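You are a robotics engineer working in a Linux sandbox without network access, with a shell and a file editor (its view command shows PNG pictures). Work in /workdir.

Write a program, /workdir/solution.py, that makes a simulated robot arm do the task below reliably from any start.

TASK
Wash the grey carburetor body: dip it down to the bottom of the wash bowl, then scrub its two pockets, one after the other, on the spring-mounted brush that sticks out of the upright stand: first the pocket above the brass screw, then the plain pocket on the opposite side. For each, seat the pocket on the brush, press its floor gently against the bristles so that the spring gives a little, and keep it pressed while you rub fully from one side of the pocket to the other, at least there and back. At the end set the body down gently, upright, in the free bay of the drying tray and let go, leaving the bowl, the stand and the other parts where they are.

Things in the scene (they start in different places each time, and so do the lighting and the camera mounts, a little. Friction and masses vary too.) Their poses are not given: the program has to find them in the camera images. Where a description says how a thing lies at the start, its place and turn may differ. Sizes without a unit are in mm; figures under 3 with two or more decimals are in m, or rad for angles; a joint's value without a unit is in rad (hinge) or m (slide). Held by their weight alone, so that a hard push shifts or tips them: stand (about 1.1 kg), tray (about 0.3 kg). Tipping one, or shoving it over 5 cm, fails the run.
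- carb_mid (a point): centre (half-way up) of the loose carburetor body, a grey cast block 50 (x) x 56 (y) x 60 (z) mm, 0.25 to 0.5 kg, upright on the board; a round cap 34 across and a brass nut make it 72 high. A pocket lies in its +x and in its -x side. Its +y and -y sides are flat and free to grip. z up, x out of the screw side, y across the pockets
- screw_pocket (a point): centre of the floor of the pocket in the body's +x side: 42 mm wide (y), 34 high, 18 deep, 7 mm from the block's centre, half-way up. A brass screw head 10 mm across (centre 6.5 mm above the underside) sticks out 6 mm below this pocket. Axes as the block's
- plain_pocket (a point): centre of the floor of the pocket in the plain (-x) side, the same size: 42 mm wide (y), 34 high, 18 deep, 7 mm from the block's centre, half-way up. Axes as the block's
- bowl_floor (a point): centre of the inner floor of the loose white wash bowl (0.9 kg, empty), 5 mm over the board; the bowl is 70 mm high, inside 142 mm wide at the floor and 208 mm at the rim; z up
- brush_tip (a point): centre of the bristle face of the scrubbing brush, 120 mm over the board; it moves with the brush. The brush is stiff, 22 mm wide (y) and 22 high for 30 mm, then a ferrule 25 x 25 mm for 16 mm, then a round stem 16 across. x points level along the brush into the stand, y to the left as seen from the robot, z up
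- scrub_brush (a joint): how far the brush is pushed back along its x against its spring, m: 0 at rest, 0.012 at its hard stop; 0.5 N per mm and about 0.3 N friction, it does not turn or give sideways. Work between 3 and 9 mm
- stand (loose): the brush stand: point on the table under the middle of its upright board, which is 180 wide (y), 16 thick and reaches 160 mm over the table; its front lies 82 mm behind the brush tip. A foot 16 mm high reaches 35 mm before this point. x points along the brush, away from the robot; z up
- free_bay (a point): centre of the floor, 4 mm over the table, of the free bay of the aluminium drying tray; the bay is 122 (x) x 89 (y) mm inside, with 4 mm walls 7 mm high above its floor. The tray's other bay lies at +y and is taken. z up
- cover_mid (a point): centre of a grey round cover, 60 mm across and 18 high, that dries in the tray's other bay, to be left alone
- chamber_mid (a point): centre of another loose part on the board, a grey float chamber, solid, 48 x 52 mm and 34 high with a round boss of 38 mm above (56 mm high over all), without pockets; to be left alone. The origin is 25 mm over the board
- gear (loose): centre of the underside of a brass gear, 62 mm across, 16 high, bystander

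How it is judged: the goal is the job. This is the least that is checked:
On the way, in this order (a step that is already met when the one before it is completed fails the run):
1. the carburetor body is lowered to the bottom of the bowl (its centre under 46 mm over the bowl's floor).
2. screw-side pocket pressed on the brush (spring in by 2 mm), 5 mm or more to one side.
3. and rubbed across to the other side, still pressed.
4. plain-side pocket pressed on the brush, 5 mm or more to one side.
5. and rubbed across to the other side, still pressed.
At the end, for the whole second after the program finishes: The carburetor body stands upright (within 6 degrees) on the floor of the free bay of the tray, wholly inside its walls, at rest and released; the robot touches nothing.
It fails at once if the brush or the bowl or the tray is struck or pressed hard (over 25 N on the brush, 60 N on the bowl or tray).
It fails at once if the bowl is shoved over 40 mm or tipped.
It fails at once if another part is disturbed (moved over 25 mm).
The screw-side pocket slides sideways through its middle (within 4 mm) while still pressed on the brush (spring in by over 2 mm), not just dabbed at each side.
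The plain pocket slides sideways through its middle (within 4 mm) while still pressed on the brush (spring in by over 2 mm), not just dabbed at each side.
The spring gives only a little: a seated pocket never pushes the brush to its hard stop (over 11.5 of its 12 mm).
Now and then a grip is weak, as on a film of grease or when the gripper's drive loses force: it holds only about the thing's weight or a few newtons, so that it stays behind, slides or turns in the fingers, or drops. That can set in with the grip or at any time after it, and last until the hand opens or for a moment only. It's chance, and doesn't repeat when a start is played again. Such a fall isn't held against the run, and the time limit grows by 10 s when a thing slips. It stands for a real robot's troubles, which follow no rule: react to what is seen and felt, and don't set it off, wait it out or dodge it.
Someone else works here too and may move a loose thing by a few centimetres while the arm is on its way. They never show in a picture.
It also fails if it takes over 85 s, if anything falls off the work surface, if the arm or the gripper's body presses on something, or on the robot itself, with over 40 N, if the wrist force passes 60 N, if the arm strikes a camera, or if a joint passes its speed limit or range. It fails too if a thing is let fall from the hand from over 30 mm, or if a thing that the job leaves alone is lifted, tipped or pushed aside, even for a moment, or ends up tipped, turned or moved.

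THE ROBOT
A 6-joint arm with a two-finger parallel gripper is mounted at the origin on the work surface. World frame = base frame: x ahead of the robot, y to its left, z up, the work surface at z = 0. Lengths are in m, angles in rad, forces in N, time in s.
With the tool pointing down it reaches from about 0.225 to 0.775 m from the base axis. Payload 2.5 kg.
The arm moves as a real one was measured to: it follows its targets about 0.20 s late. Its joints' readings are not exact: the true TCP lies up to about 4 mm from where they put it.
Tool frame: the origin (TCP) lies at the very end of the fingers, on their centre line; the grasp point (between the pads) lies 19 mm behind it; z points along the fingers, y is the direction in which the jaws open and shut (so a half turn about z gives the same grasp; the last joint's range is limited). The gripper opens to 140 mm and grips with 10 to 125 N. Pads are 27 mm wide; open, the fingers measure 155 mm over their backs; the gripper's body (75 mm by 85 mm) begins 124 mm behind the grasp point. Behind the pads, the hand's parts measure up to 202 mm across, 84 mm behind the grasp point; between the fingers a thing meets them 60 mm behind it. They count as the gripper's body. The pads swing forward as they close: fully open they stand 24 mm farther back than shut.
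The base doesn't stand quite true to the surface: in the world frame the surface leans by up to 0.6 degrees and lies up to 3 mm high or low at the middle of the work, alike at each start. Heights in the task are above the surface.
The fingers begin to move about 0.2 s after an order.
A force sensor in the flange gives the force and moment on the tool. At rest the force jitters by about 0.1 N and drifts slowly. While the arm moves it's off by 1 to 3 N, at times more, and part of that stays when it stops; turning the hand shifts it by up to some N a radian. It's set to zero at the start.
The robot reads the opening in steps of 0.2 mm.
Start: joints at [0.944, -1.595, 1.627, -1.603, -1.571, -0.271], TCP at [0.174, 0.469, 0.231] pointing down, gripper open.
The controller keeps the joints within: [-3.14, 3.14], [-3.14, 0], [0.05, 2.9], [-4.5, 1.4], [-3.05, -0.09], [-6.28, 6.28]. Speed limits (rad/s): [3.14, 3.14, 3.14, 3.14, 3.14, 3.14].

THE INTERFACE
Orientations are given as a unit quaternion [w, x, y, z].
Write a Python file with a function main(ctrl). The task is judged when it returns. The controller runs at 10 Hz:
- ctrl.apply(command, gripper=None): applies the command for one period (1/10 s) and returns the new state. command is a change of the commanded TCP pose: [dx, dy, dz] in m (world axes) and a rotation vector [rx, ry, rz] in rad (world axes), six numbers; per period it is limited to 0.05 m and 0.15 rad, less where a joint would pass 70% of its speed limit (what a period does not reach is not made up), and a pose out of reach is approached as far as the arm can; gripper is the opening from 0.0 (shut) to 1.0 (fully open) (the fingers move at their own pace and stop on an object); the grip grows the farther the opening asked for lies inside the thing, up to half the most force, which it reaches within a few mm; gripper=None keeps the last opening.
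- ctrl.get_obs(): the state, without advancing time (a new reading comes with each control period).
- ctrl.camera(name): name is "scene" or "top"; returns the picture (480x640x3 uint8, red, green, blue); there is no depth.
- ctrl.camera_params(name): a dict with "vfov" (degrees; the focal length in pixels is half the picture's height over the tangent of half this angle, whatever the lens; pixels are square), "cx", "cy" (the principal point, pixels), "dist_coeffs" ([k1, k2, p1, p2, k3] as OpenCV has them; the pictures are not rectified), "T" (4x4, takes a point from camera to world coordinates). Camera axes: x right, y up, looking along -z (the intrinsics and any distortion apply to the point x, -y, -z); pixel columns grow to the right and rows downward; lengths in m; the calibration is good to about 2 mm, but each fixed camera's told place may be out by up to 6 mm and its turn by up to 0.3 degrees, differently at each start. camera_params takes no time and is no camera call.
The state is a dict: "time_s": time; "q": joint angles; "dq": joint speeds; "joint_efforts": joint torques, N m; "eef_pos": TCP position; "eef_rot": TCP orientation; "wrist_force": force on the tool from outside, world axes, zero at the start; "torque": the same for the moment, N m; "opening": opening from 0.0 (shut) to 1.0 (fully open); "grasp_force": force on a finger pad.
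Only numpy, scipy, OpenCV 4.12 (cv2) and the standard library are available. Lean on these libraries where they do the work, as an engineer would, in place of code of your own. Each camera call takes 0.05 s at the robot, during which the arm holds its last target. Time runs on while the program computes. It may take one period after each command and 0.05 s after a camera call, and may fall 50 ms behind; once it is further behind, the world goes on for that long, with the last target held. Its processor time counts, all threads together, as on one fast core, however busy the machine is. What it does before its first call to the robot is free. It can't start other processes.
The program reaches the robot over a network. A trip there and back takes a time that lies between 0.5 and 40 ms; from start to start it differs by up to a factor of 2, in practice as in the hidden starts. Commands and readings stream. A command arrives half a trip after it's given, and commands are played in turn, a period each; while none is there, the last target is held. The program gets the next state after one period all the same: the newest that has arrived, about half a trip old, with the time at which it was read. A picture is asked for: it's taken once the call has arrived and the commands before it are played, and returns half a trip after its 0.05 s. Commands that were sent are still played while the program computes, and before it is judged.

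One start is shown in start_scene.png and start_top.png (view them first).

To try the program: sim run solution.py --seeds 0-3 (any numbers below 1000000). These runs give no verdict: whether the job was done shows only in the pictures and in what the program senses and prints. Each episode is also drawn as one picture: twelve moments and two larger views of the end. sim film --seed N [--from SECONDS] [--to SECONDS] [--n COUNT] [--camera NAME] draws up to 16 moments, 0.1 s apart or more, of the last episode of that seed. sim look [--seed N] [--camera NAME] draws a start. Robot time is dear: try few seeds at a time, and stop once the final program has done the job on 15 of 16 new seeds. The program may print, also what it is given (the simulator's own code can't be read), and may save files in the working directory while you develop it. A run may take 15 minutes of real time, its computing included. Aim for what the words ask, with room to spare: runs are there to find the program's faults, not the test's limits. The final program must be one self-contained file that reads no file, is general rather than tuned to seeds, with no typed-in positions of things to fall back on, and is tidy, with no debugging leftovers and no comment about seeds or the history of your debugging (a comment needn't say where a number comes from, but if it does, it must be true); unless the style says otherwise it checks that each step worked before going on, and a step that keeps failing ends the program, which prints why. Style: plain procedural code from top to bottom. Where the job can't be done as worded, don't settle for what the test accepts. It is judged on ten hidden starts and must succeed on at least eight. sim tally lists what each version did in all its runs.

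View /workdir/start_scene.png

View /workdir/start_top.png

```bash
cd /workdir; ls -la; sim --help; sim run --help; sim look --help; sim film --help; nproc; python3 -c "import cv2,scipy,numpy;print(cv2.__version__,scipy.__version__,numpy.__version__)"
```

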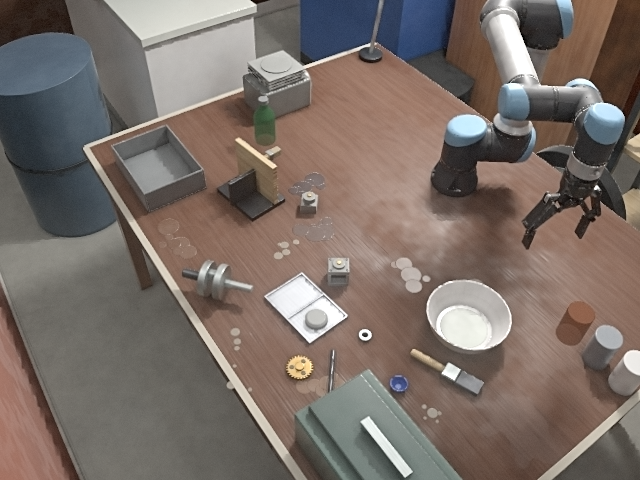

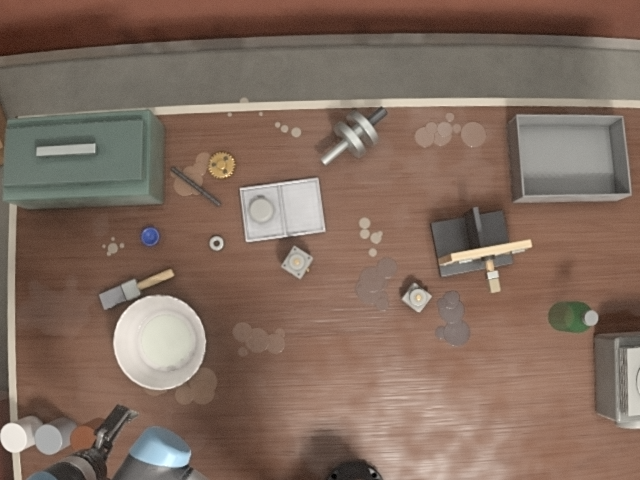

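```text
total 836
drwxr-xr-x  3 agent agent   4096 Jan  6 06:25 .
drwxr-xr-x 23 root  root    4096 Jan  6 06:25 ..
drwxr-xr-x  2 agent agent   4096 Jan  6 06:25 pics
-rw-r--r--  1 agent agent 437620 Jan  1  1970 start_scene.png
-rw-r--r--  1 agent agent 402194 Jan  1  1970 start_top.png
usage: sim [-h] {run,look,film,tally} ...

positional arguments:
  {run,look,film,tally}

options:
  -h, --help            show this help message and exit
usage: sim run [-h] [--seeds SEEDS] [--film] program

positional arguments:
  program

options:
  -h, --help     show this help message and exit
  --seeds SEEDS
  --film
usage: sim look [-h] [--seed SEED] [--camera CAMERA]

options:
  -h, --help       show this help message and exit
  --seed SEED
  --camera CAMERA
usage: sim film [-h] [--seed SEED] [--from START] [--to STOP] [--n N]
                [--camera CAMERA]

options:
  -h, --help       show this help message and exit
  --seed SEED
  --from START
  --to STOP
  --n N
  --camera CAMERA
4
4.12.0 1.16.1 2.3.5
```

```bash
cd /workdir; mkdir -p data; cat > cap.py <<'E'
import numpy as np, cv2, pickle, time, os
def main(ctrl):
    d={}
    for n in ("scene","top"):
        d[n]=[ctrl.camera(n) for i in range(3)]; d[n+"_p"]=ctrl.camera_params(n)
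    d["obs"]=ctrl.get_obs()
    print(d["scene_p"],d["top_p"],d["obs"])
    k=len([f for f in os.listdir("data") if f.startswith("cap")])
    pickle.dump(d,open("data/cap%d_%d.pkl"%(k,time.time()*1000%100000),"wb"))
E
time sim run cap.py --seeds 0-1; ls data pics; time sim look --seed 2 --camera top; sim tally
```

```text
seed 0: ran (1.63 s)
  peaks (forces smoothed over 0.04 s; joint_speed as a share of its limit): {'wrist_N': 0.03, 'joint_speed': 0.0}
  printed:
    {'vfov': 44.042674557935676, 'cx': 313.655012723502, 'cy': 243.34037008004697, 'dist_coeffs': array([-0.13304719,  0.        ,  0.        ,  0.        ,  0.        ]), 'T': array([[-0.83440384, -0.41901385,  0.35804696,  1.14583749],
           [ 0.55115135, -0.63618679,  0.53990607,  0.91773791],
           [ 0.00155663,  0.64783776,  0.76177675,  1.28673939],
           [ 0.        ,  0.        ,  0.        ,  1.        ]])} {'vfov': 44.11458803937785, 'cx': 320.11203038464555, 'cy': 243.00464421053468, 'dist_coeffs': array([-0.17863406,  0.        ,  0.        ,  0.        ,  0.        ]), 'T': array([[-7.34028838e-03,  9.90939523e-01, -1.34108095e-01,
             4.24274630e-01],
           [-9.99972825e-01, -7.18200779e-03,  1.66398255e-03,
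             5.20808483e-02],
           [ 6.85740691e-04,  1.34116664e-01,  9.90965312e-01,
             1.39629988e+00],
           [ 0.00000000e+00,  0.00000000e+00,  0.00000000e+00,
             1.00000000e+00]])} {'time_s': 0.3333, 'q': array([ 0.94374 , -1.5945  ,  1.6272  , -1.6035  , -1.570764, -0.27126 ]), 'dq': array([-9.37491637e-05,  4.48669635e-04,  4.38146059e-04, -3.04892468e-05,
            6.30919359e-04, -3.91421965e-04]), 'joint_efforts': array([ 2.25810076e-01, -2.30021735e+01, -2.36816271e+01, -2.61314711e+00,
            5.03004898e-03, -2.97315277e-03]), 'eef_pos': array([0.17413834, 0.46870845, 0.23119886]), 'eef_rot': array([-1.58642467e-05,  8.21077623e-01,  5.70816552e-01, -3.59919480e-06]), 'wrist_force': array([-0.03645591,  0.15812796, -0.16642502]), 'torque': array([-0.0027777 , -0.00777023,  0.00020975]), 'grasp_force': 0.0, 'opening': 1.0006857142857142}
seed 1: ran (1.62 s)
  peaks (forces smoothed over 0.04 s; joint_speed as a share of its limit): {'wrist_N': 0.03, 'joint_speed': 0.0}
  printed:
    {'vfov': 44.042674557935676, 'cx': 313.655012723502, 'cy': 243.34037008004697, 'dist_coeffs': array([-0.13304719,  0.        ,  0.        ,  0.        ,  0.        ]), 'T': array([[-8.24930823e-01, -4.31129731e-01,  3.65535624e-01,
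             1.14893739e+00],
           [ 5.65232417e-01, -6.27832228e-01,  5.35106539e-01,
             8.96350066e-01],
           [-1.20529336e-03,  6.48038462e-01,  7.61606656e-01,
             1.24837390e+00],
           [ 0.00000000e+00,  0.00000000e+00,  0.00000000e+00,
             1.00000000e+00]])} {'vfov': 44.11458803937785, 'cx': 320.11203038464555, 'cy': 243.00464421053468, 'dist_coeffs': array([-0.17863406,  0.        ,  0.        ,  0.        ,  0.        ]), 'T': array([[-0.01998426,  0.98968181, -0.14188212,  0.40660093],
           [-0.99978848, -0.02047156, -0.00197557,  0.06263921],
           [-0.00485974,  0.14181263,  0.98988159,  1.41722592],
           [ 0.        ,  0.        ,  0.        ,  1.        ]])} {'time_s': 0.325, 'q': array([ 0.943668, -1.594476,  1.627176, -1.6035  , -1.570812, -0.271284]), 'dq': array([ 4.44246152e-04, -3.06930001e-04, -5.06121328e-04,  2.92853092e-04,
           -5.80759538e-05,  3.14018712e-04]), 'joint_efforts': array([ 2.28648221e-01, -2.30046680e+01, -2.36793876e+01, -2.61882697e+00,
            6.75604069e-03, -3.23915569e-03]), 'eef_pos': array([0.17419144, 0.46869448, 0.2311991 ]), 'eef_rot': array([6.79200648e-06, 8.21091323e-01, 5.70796846e-01, 4.31903884e-06]), 'wrist_force': array([-0.02686475,  0.05625502, -0.01071096]), 'torque': array([-0.00097343, -0.00338134, -0.00261331]), 'grasp_force': 0.0, 'opening': 1.0006857142857142}
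2 run
data:
cap0_80851.pkl
cap1_82732.pkl

pics:
picture: /workdir/pics/look_1.png
version 1, cap.py: 2 runs, on seeds 0-1; peak wrist force 0 N, highest fall 0 mm, largest shift of a thing to be left alone 0 mm
The program as it stands hasn't run.

real	0m10.693s
user	0m0.069s
sys	0m0.016s

real	0m4.204s
user	0m0.062s
sys	0m0.020s
```

```bash
cd /workdir; sed -i 's/^    print.*$//' cap.py; sim run cap.py --seeds 2-11 | grep -v peaks; ls data pics; python3 -c "
import pickle,glob,cv2,numpy as np
fs=sorted(glob.glob('data/cap*.pkl'),key=lambda f:int(f[8:].split('_')[0]))
print(fs)
D=[pickle.load(open(f,'rb')) for f in fs]
for n in ('top','scene'):
    im=np.vstack([np.hstack([D[3*r+c][n][0] for c in range(3)]) for r in range(4)])
    cv2.imwrite('m_%s.png'%n,im[:,:,::-1])
print(np.std(D[0]['top'][0].astype(float)-D[0]['top'][1]))
"
```

View /workdir/m_top.png

View /workdir/m_scene.png

```text
seed 2: ran (1.64 s)
seed 3: ran (1.64 s)
seed 4: ran (1.63 s)
seed 5: ran (1.64 s)
seed 6: ran (1.64 s)
seed 7: ran (1.62 s)
seed 8: ran (1.62 s)
seed 9: ran (1.64 s)
seed 10: ran (1.63 s)
seed 11: ran (1.63 s)
10 run
data:
cap0_80851.pkl
cap10_28561.pkl
cap11_28652.pkl
cap1_82732.pkl
cap2_5691.pkl
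cap3_6812.pkl
cap4_7391.pkl
cap5_7484.pkl
cap6_17972.pkl
cap7_19438.pkl
cap8_20513.pkl
cap9_21040.pkl

pics:
look_1.png
['data/cap0_80851.pkl', 'data/cap1_82732.pkl', 'data/cap2_5691.pkl', 'data/cap3_6812.pkl', 'data/cap4_7391.pkl', 'data/cap5_7484.pkl', 'data/cap6_17972.pkl', 'data/cap7_19438.pkl', 'data/cap8_20513.pkl', 'data/cap9_21040.pkl', 'data/cap10_28561.pkl', 'data/cap11_28652.pkl']
2.582836284591557
```

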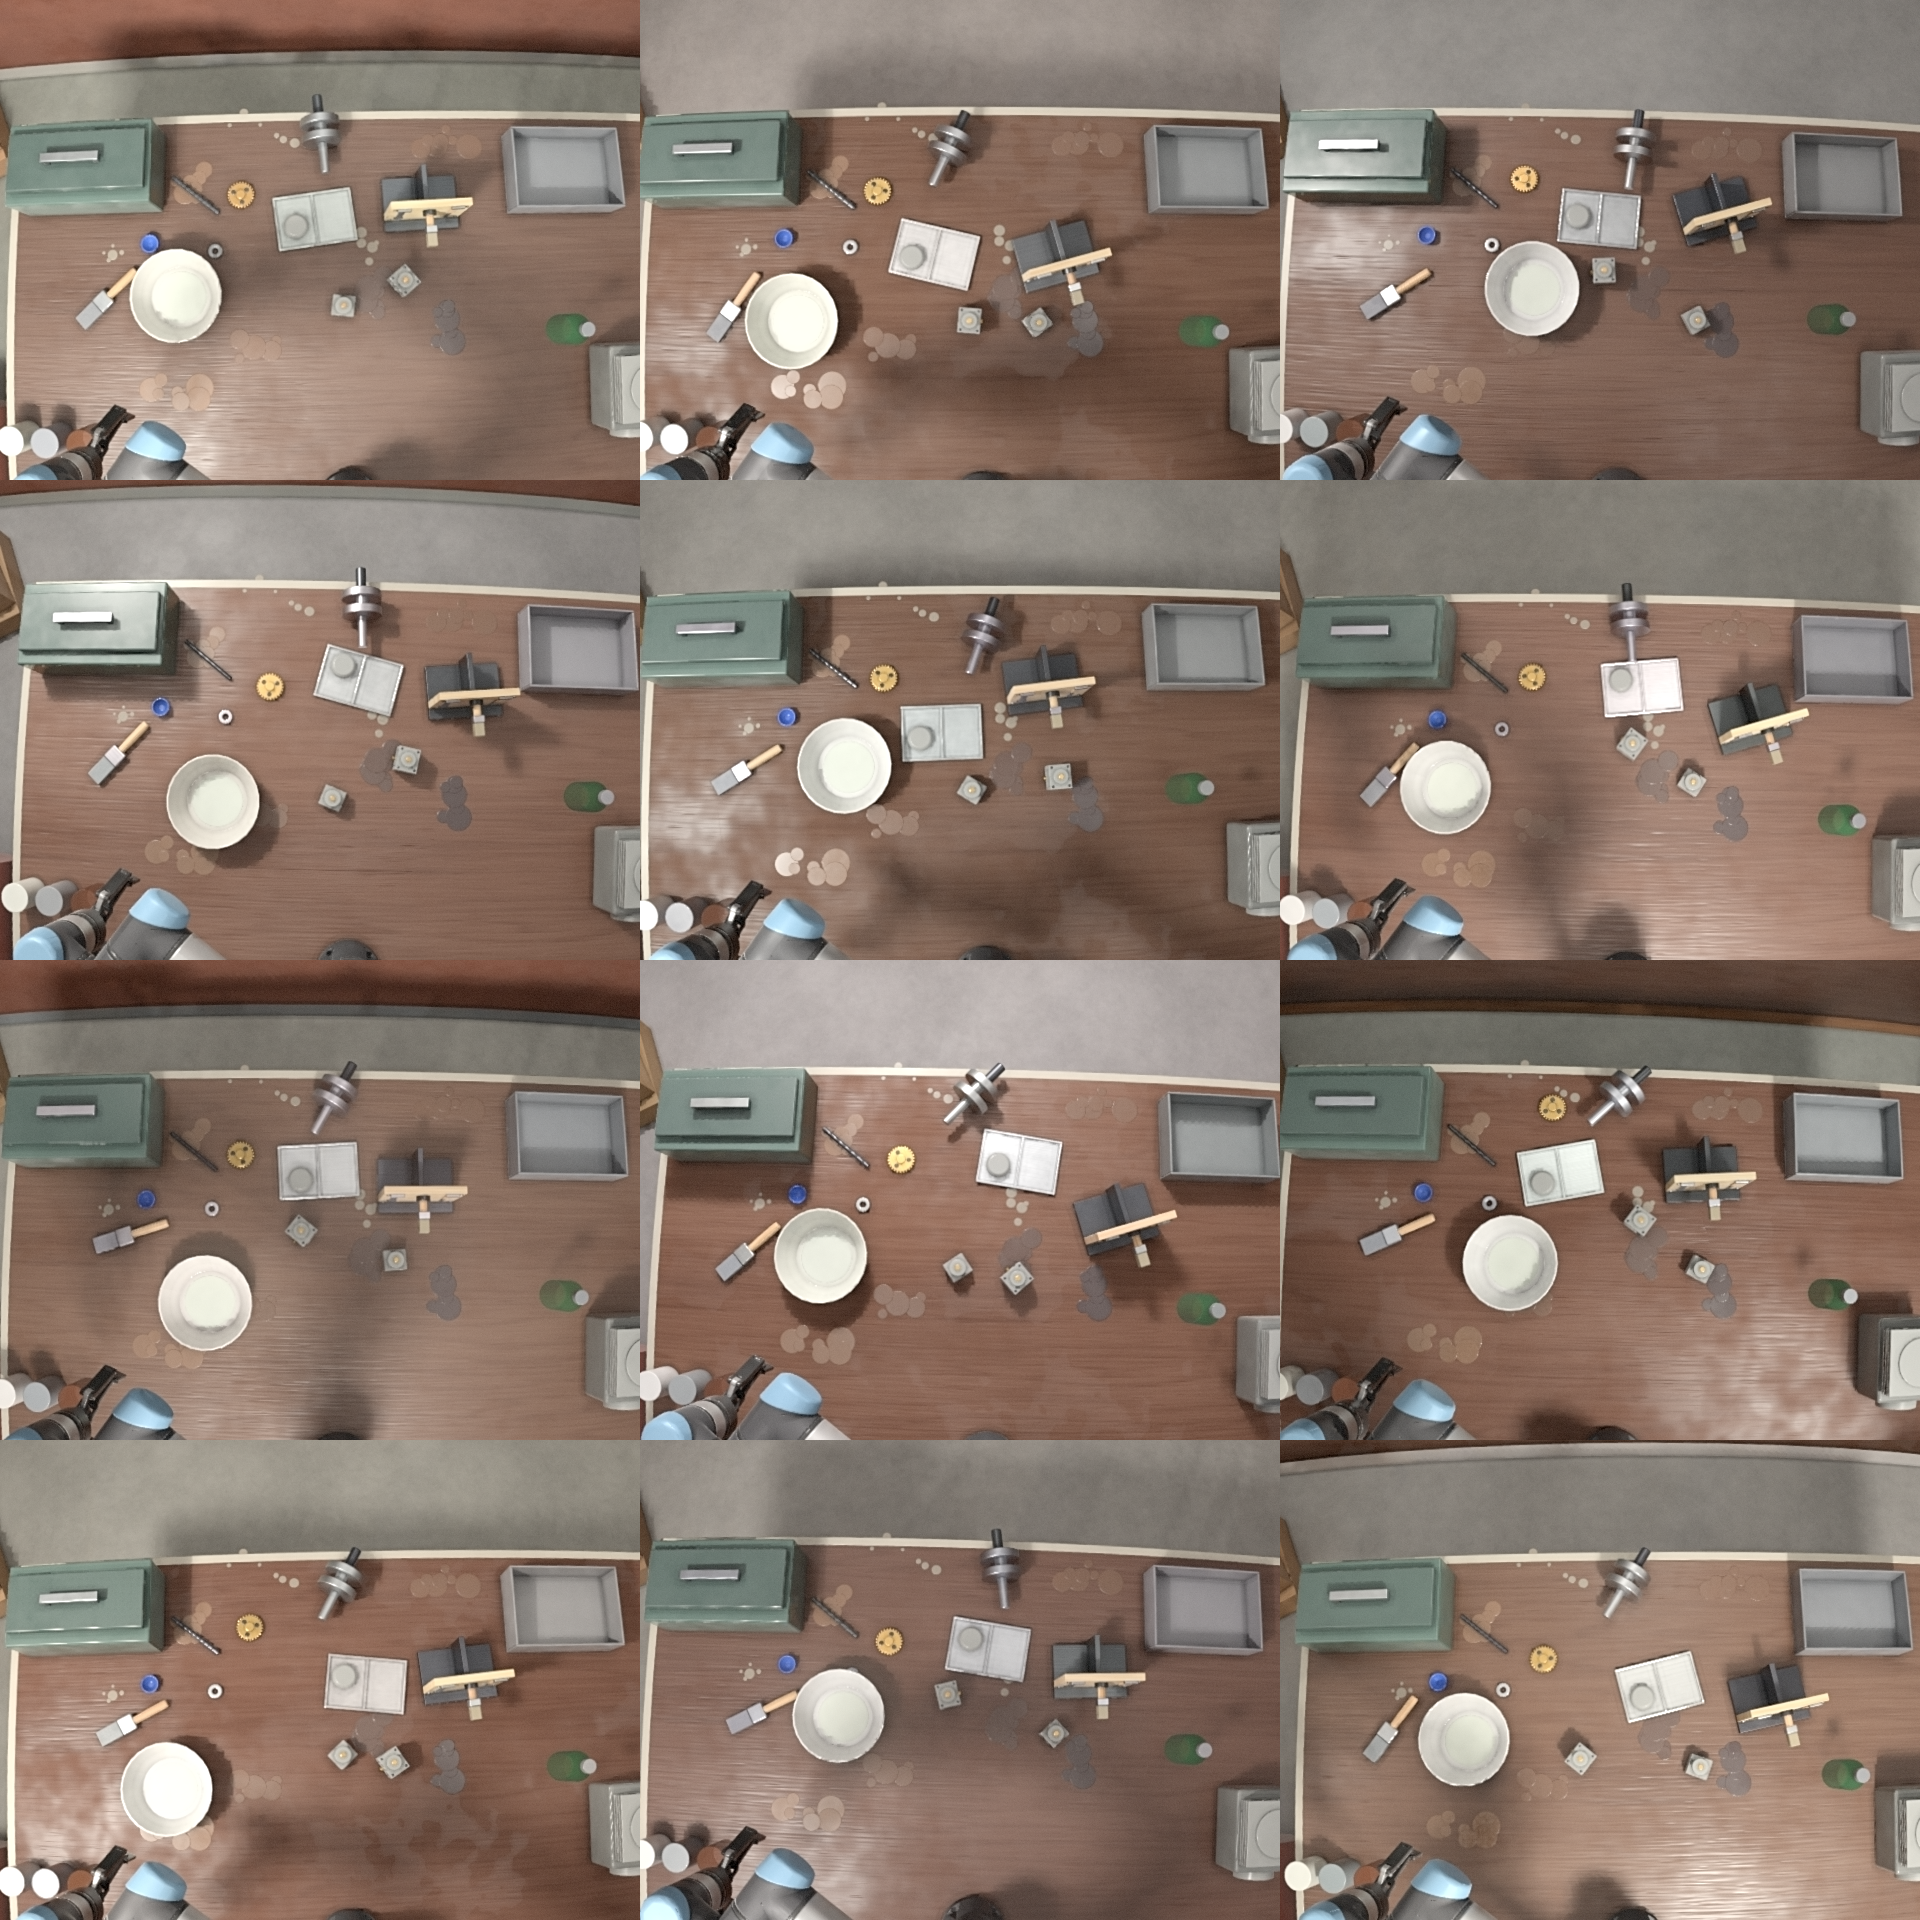

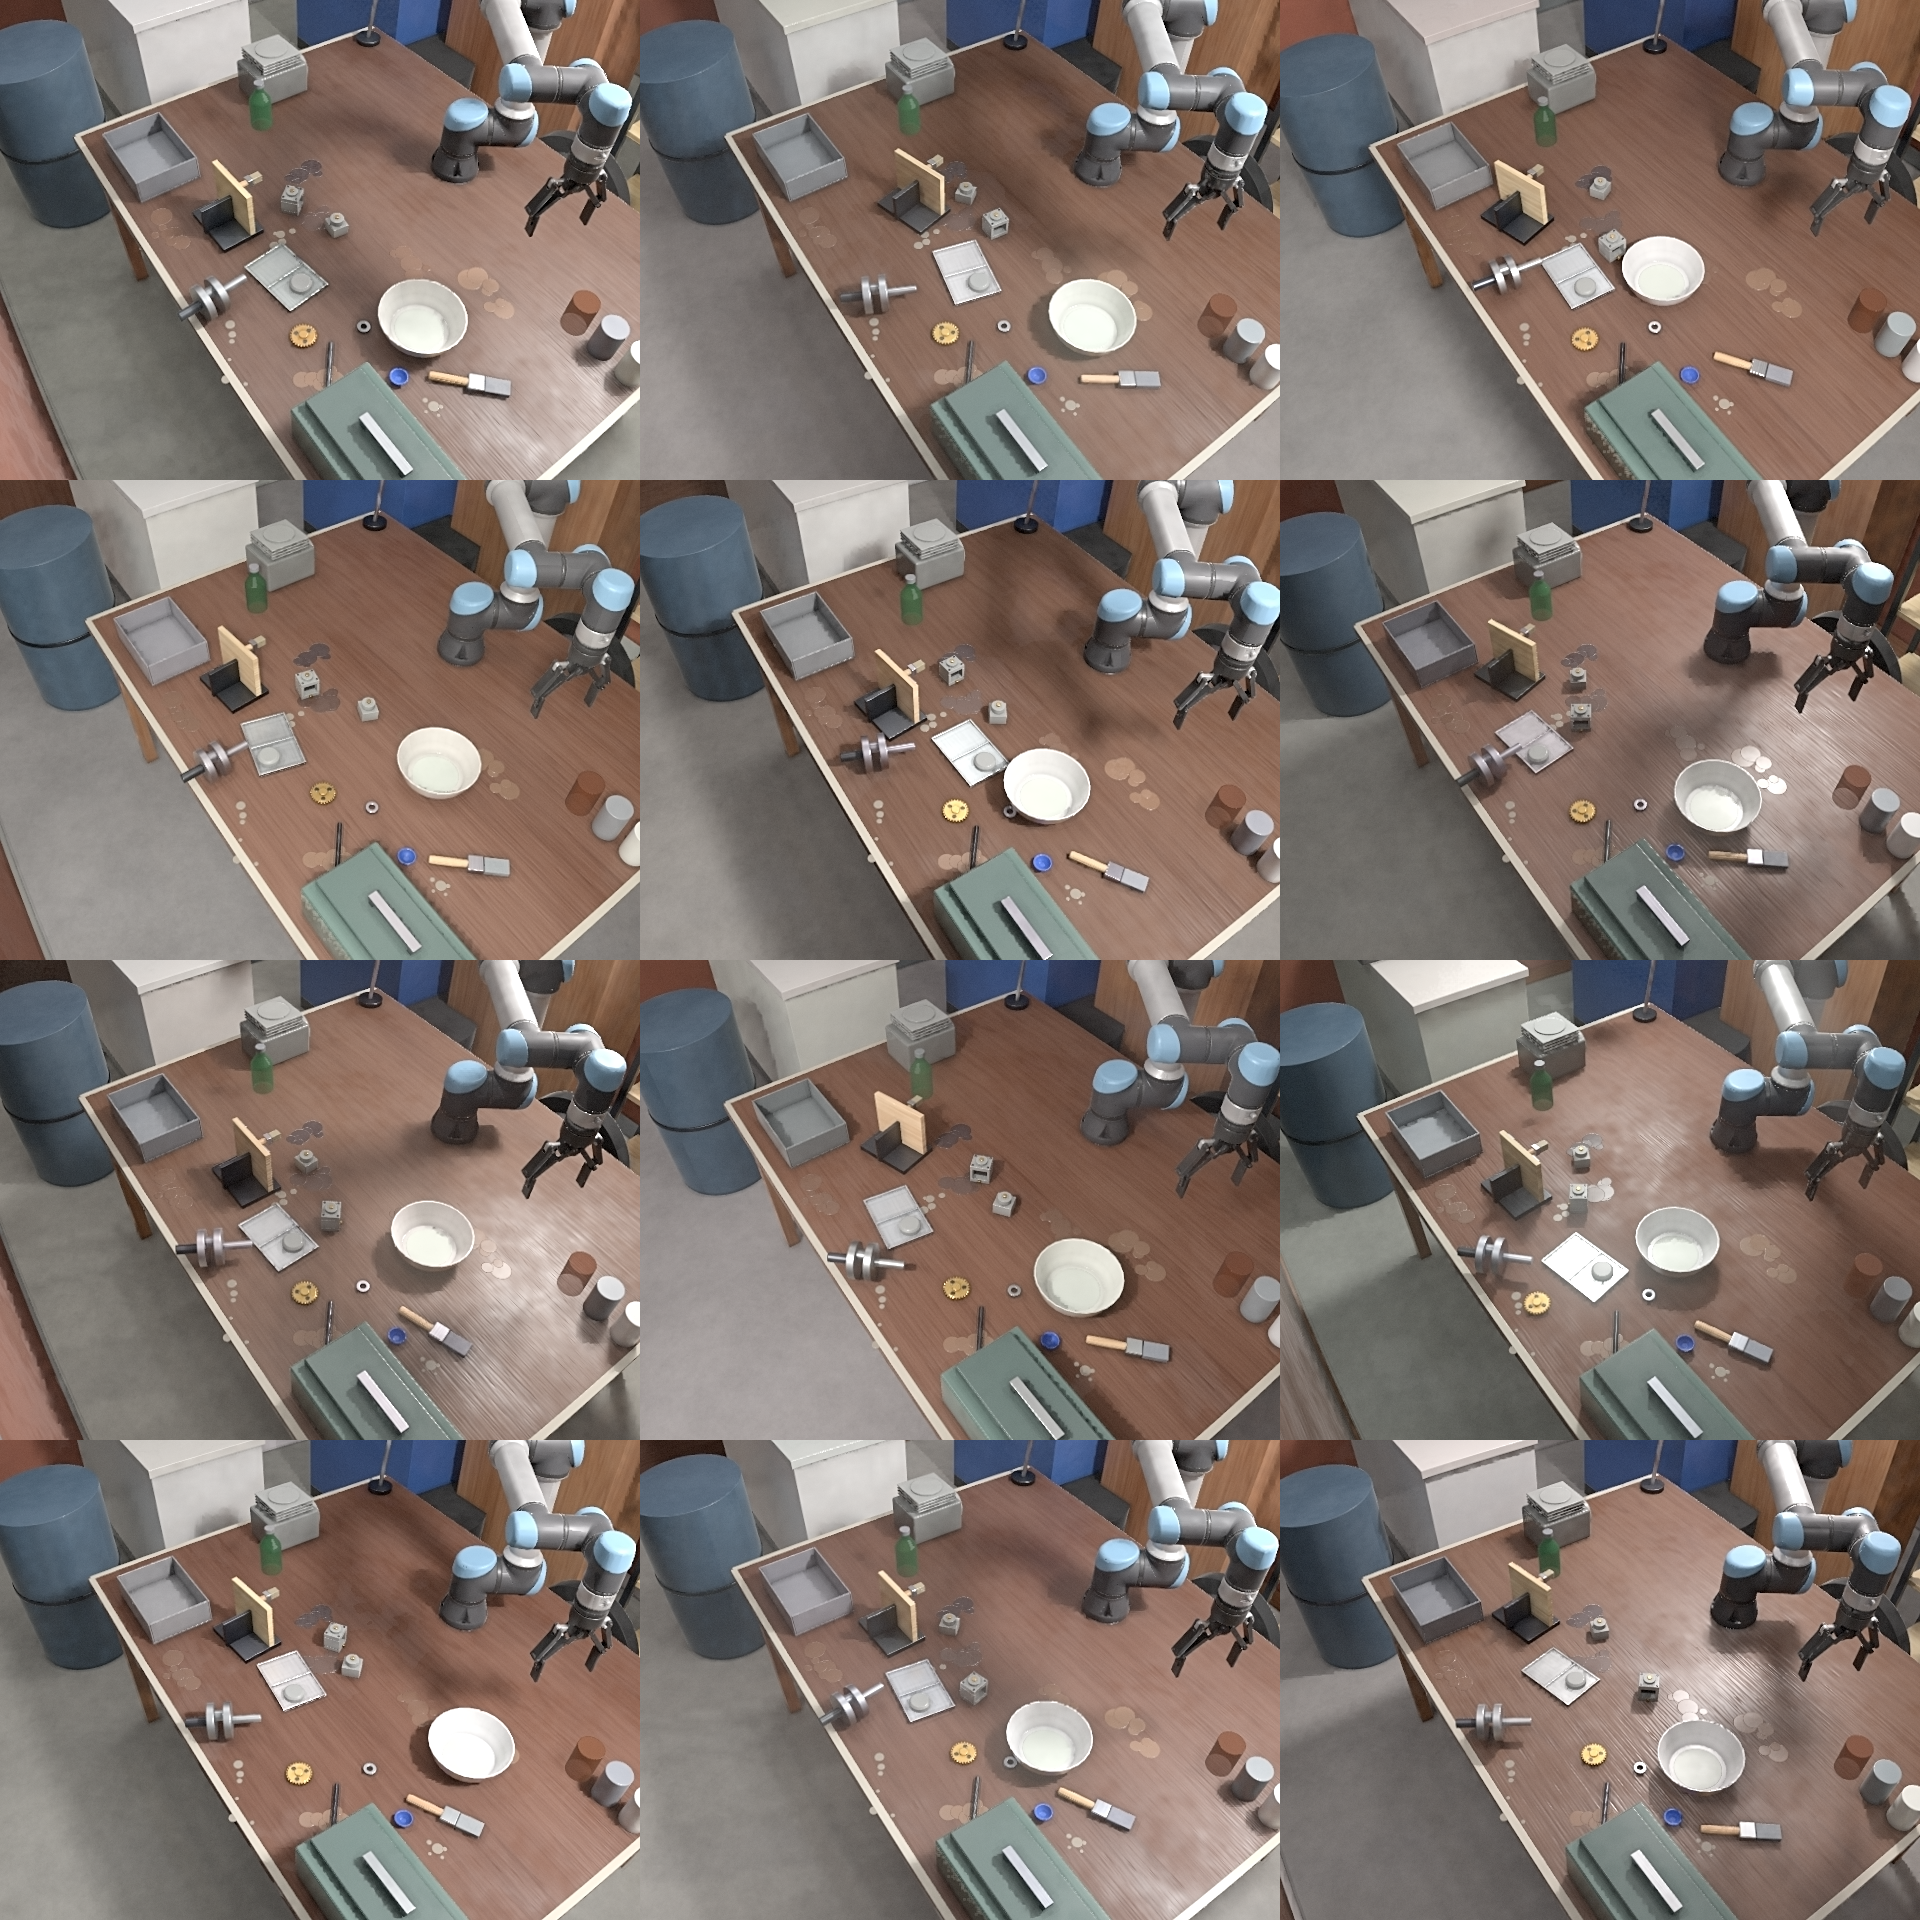

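```bash
cd /workdir; cat > lib.py <<'E'
import pickle,glob,cv2,numpy as np
fs=sorted(glob.glob('data/cap*.pkl'),key=lambda f:int(f[8:].split('_')[0]))
D=[pickle.load(open(f,'rb')) for f in fs]
def proj(p,P):
    P=np.asarray(P,float);T=p['T'];c=(P-T[:3,3])@T[:3,:3]
    x=c[...,0]/-c[...,2];y=c[...,1]/c[...,2];f=240/np.tan(np.radians(p['vfov']/2))
    s=1+p['dist_coeffs'][0]*(x*x+y*y)
    return np.stack([p['cx']+f*x*s,p['cy']+f*y*s],-1)
def back(p,uv,z):
    f=240/np.tan(np.radians(p['vfov']/2));K=np.array([[f,0,p['cx']],[0,f,p['cy']],[0,0,1]])
    x,y=cv2.undistortPoints(np.array([[uv]],float),K,p['dist_coeffs'])[0,0]
    d=p['T'][:3,:3]@[x,-y,-1];o=p['T'][:3,3];return o+d*(z-o[2])/d[2]
def crop(im,uv,r,s):
    M=np.array([[s,0,s*(r-uv[0])],[0,s,s*(r-uv[1])]],float)
    return cv2.warpAffine(im,M,(2*r*s,2*r*s),flags=cv2.INTER_CUBIC)
E
python3 -c "
from lib import *
B=[(404,280),(969,320),(1604,270),(407,759),(1058,776),(1632,743),(301,1230),(1017,1277),(1640,1220),(393,1762),(947,1694),(1580,1758)]
C=[(343,305),(1037,322),(1695,320),(333,798),(971,789),(1691,781),(395,1260),(957,1268),(1700,1269),(342,1754),(1054,1733),(1699,1765)]
rows=[]
for d,b,c in zip(D,B,C):
    r=[]
    for q,z in((b,.06),(c,.045)):
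        P=back(d['top_p'],(q[0]%640,q[1]%480),z);print(P.round(3),end=' ');P[2]=.035
        for n in('top','scene'):
            r.append(crop(np.mean(d[n],0).astype('uint8'),proj(d[n+'_p'],P),24,5))
    print()
    rows.append(np.hstack(r))
cv2.imwrite('z.png',np.hstack([np.vstack(rows[:6]),np.vstack(rows[6:])])[:,:,::-1])
S=[(428,215),(1068,272),(1725,218),(475,705),(1052,695),(1765,730),(422,1200),(1135,1228),(1712,1190),(470,1690),(1100,1688),(1787,1715)]
rows=[]
for d,s in list(zip(D,S))[:8]:
    P=back(d['top_p'],(s[0]%640,s[1]%480),.14);P[2]=.1
    rows.append(np.hstack([crop(np.mean(d[n],0).astype('uint8'),proj(d[n+'_p'],P),60,4) for n in('top','scene')]))
cv2.imwrite('z2.png',np.hstack([np.vstack(rows[:4]),np.vstack(rows[4:])])[:,:,::-1])
"
```

View /workdir/z.png

View /workdir/z2.png

```text
[ 0.511 -0.126  0.06 ] [0.458 0.015 0.045] 
[0.431 0.031 0.06 ] [ 0.424 -0.124  0.045] 
[0.546 0.041 0.06 ] [ 0.433 -0.173  0.045] 
[ 0.505 -0.127  0.06 ] [0.412 0.041 0.045] 
[ 0.468 -0.169  0.06 ] [0.443 0.03  0.045] 
[ 0.56  -0.005  0.06 ] [ 0.474 -0.143  0.045] 
[0.545 0.09  0.06 ] [ 0.479 -0.128  0.045] 
[ 0.436 -0.059  0.06 ] [0.453 0.077 0.045] 
[ 0.565 -0.05   0.06 ] [ 0.455 -0.193  0.045] 
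[ 0.425 -0.105  0.06 ] [0.447 0.011 0.045] 
[0.554 0.077 0.06 ] [ 0.47  -0.176  0.045] 
[0.426 0.119 0.06 ] [ 0.407 -0.157  0.045]
```

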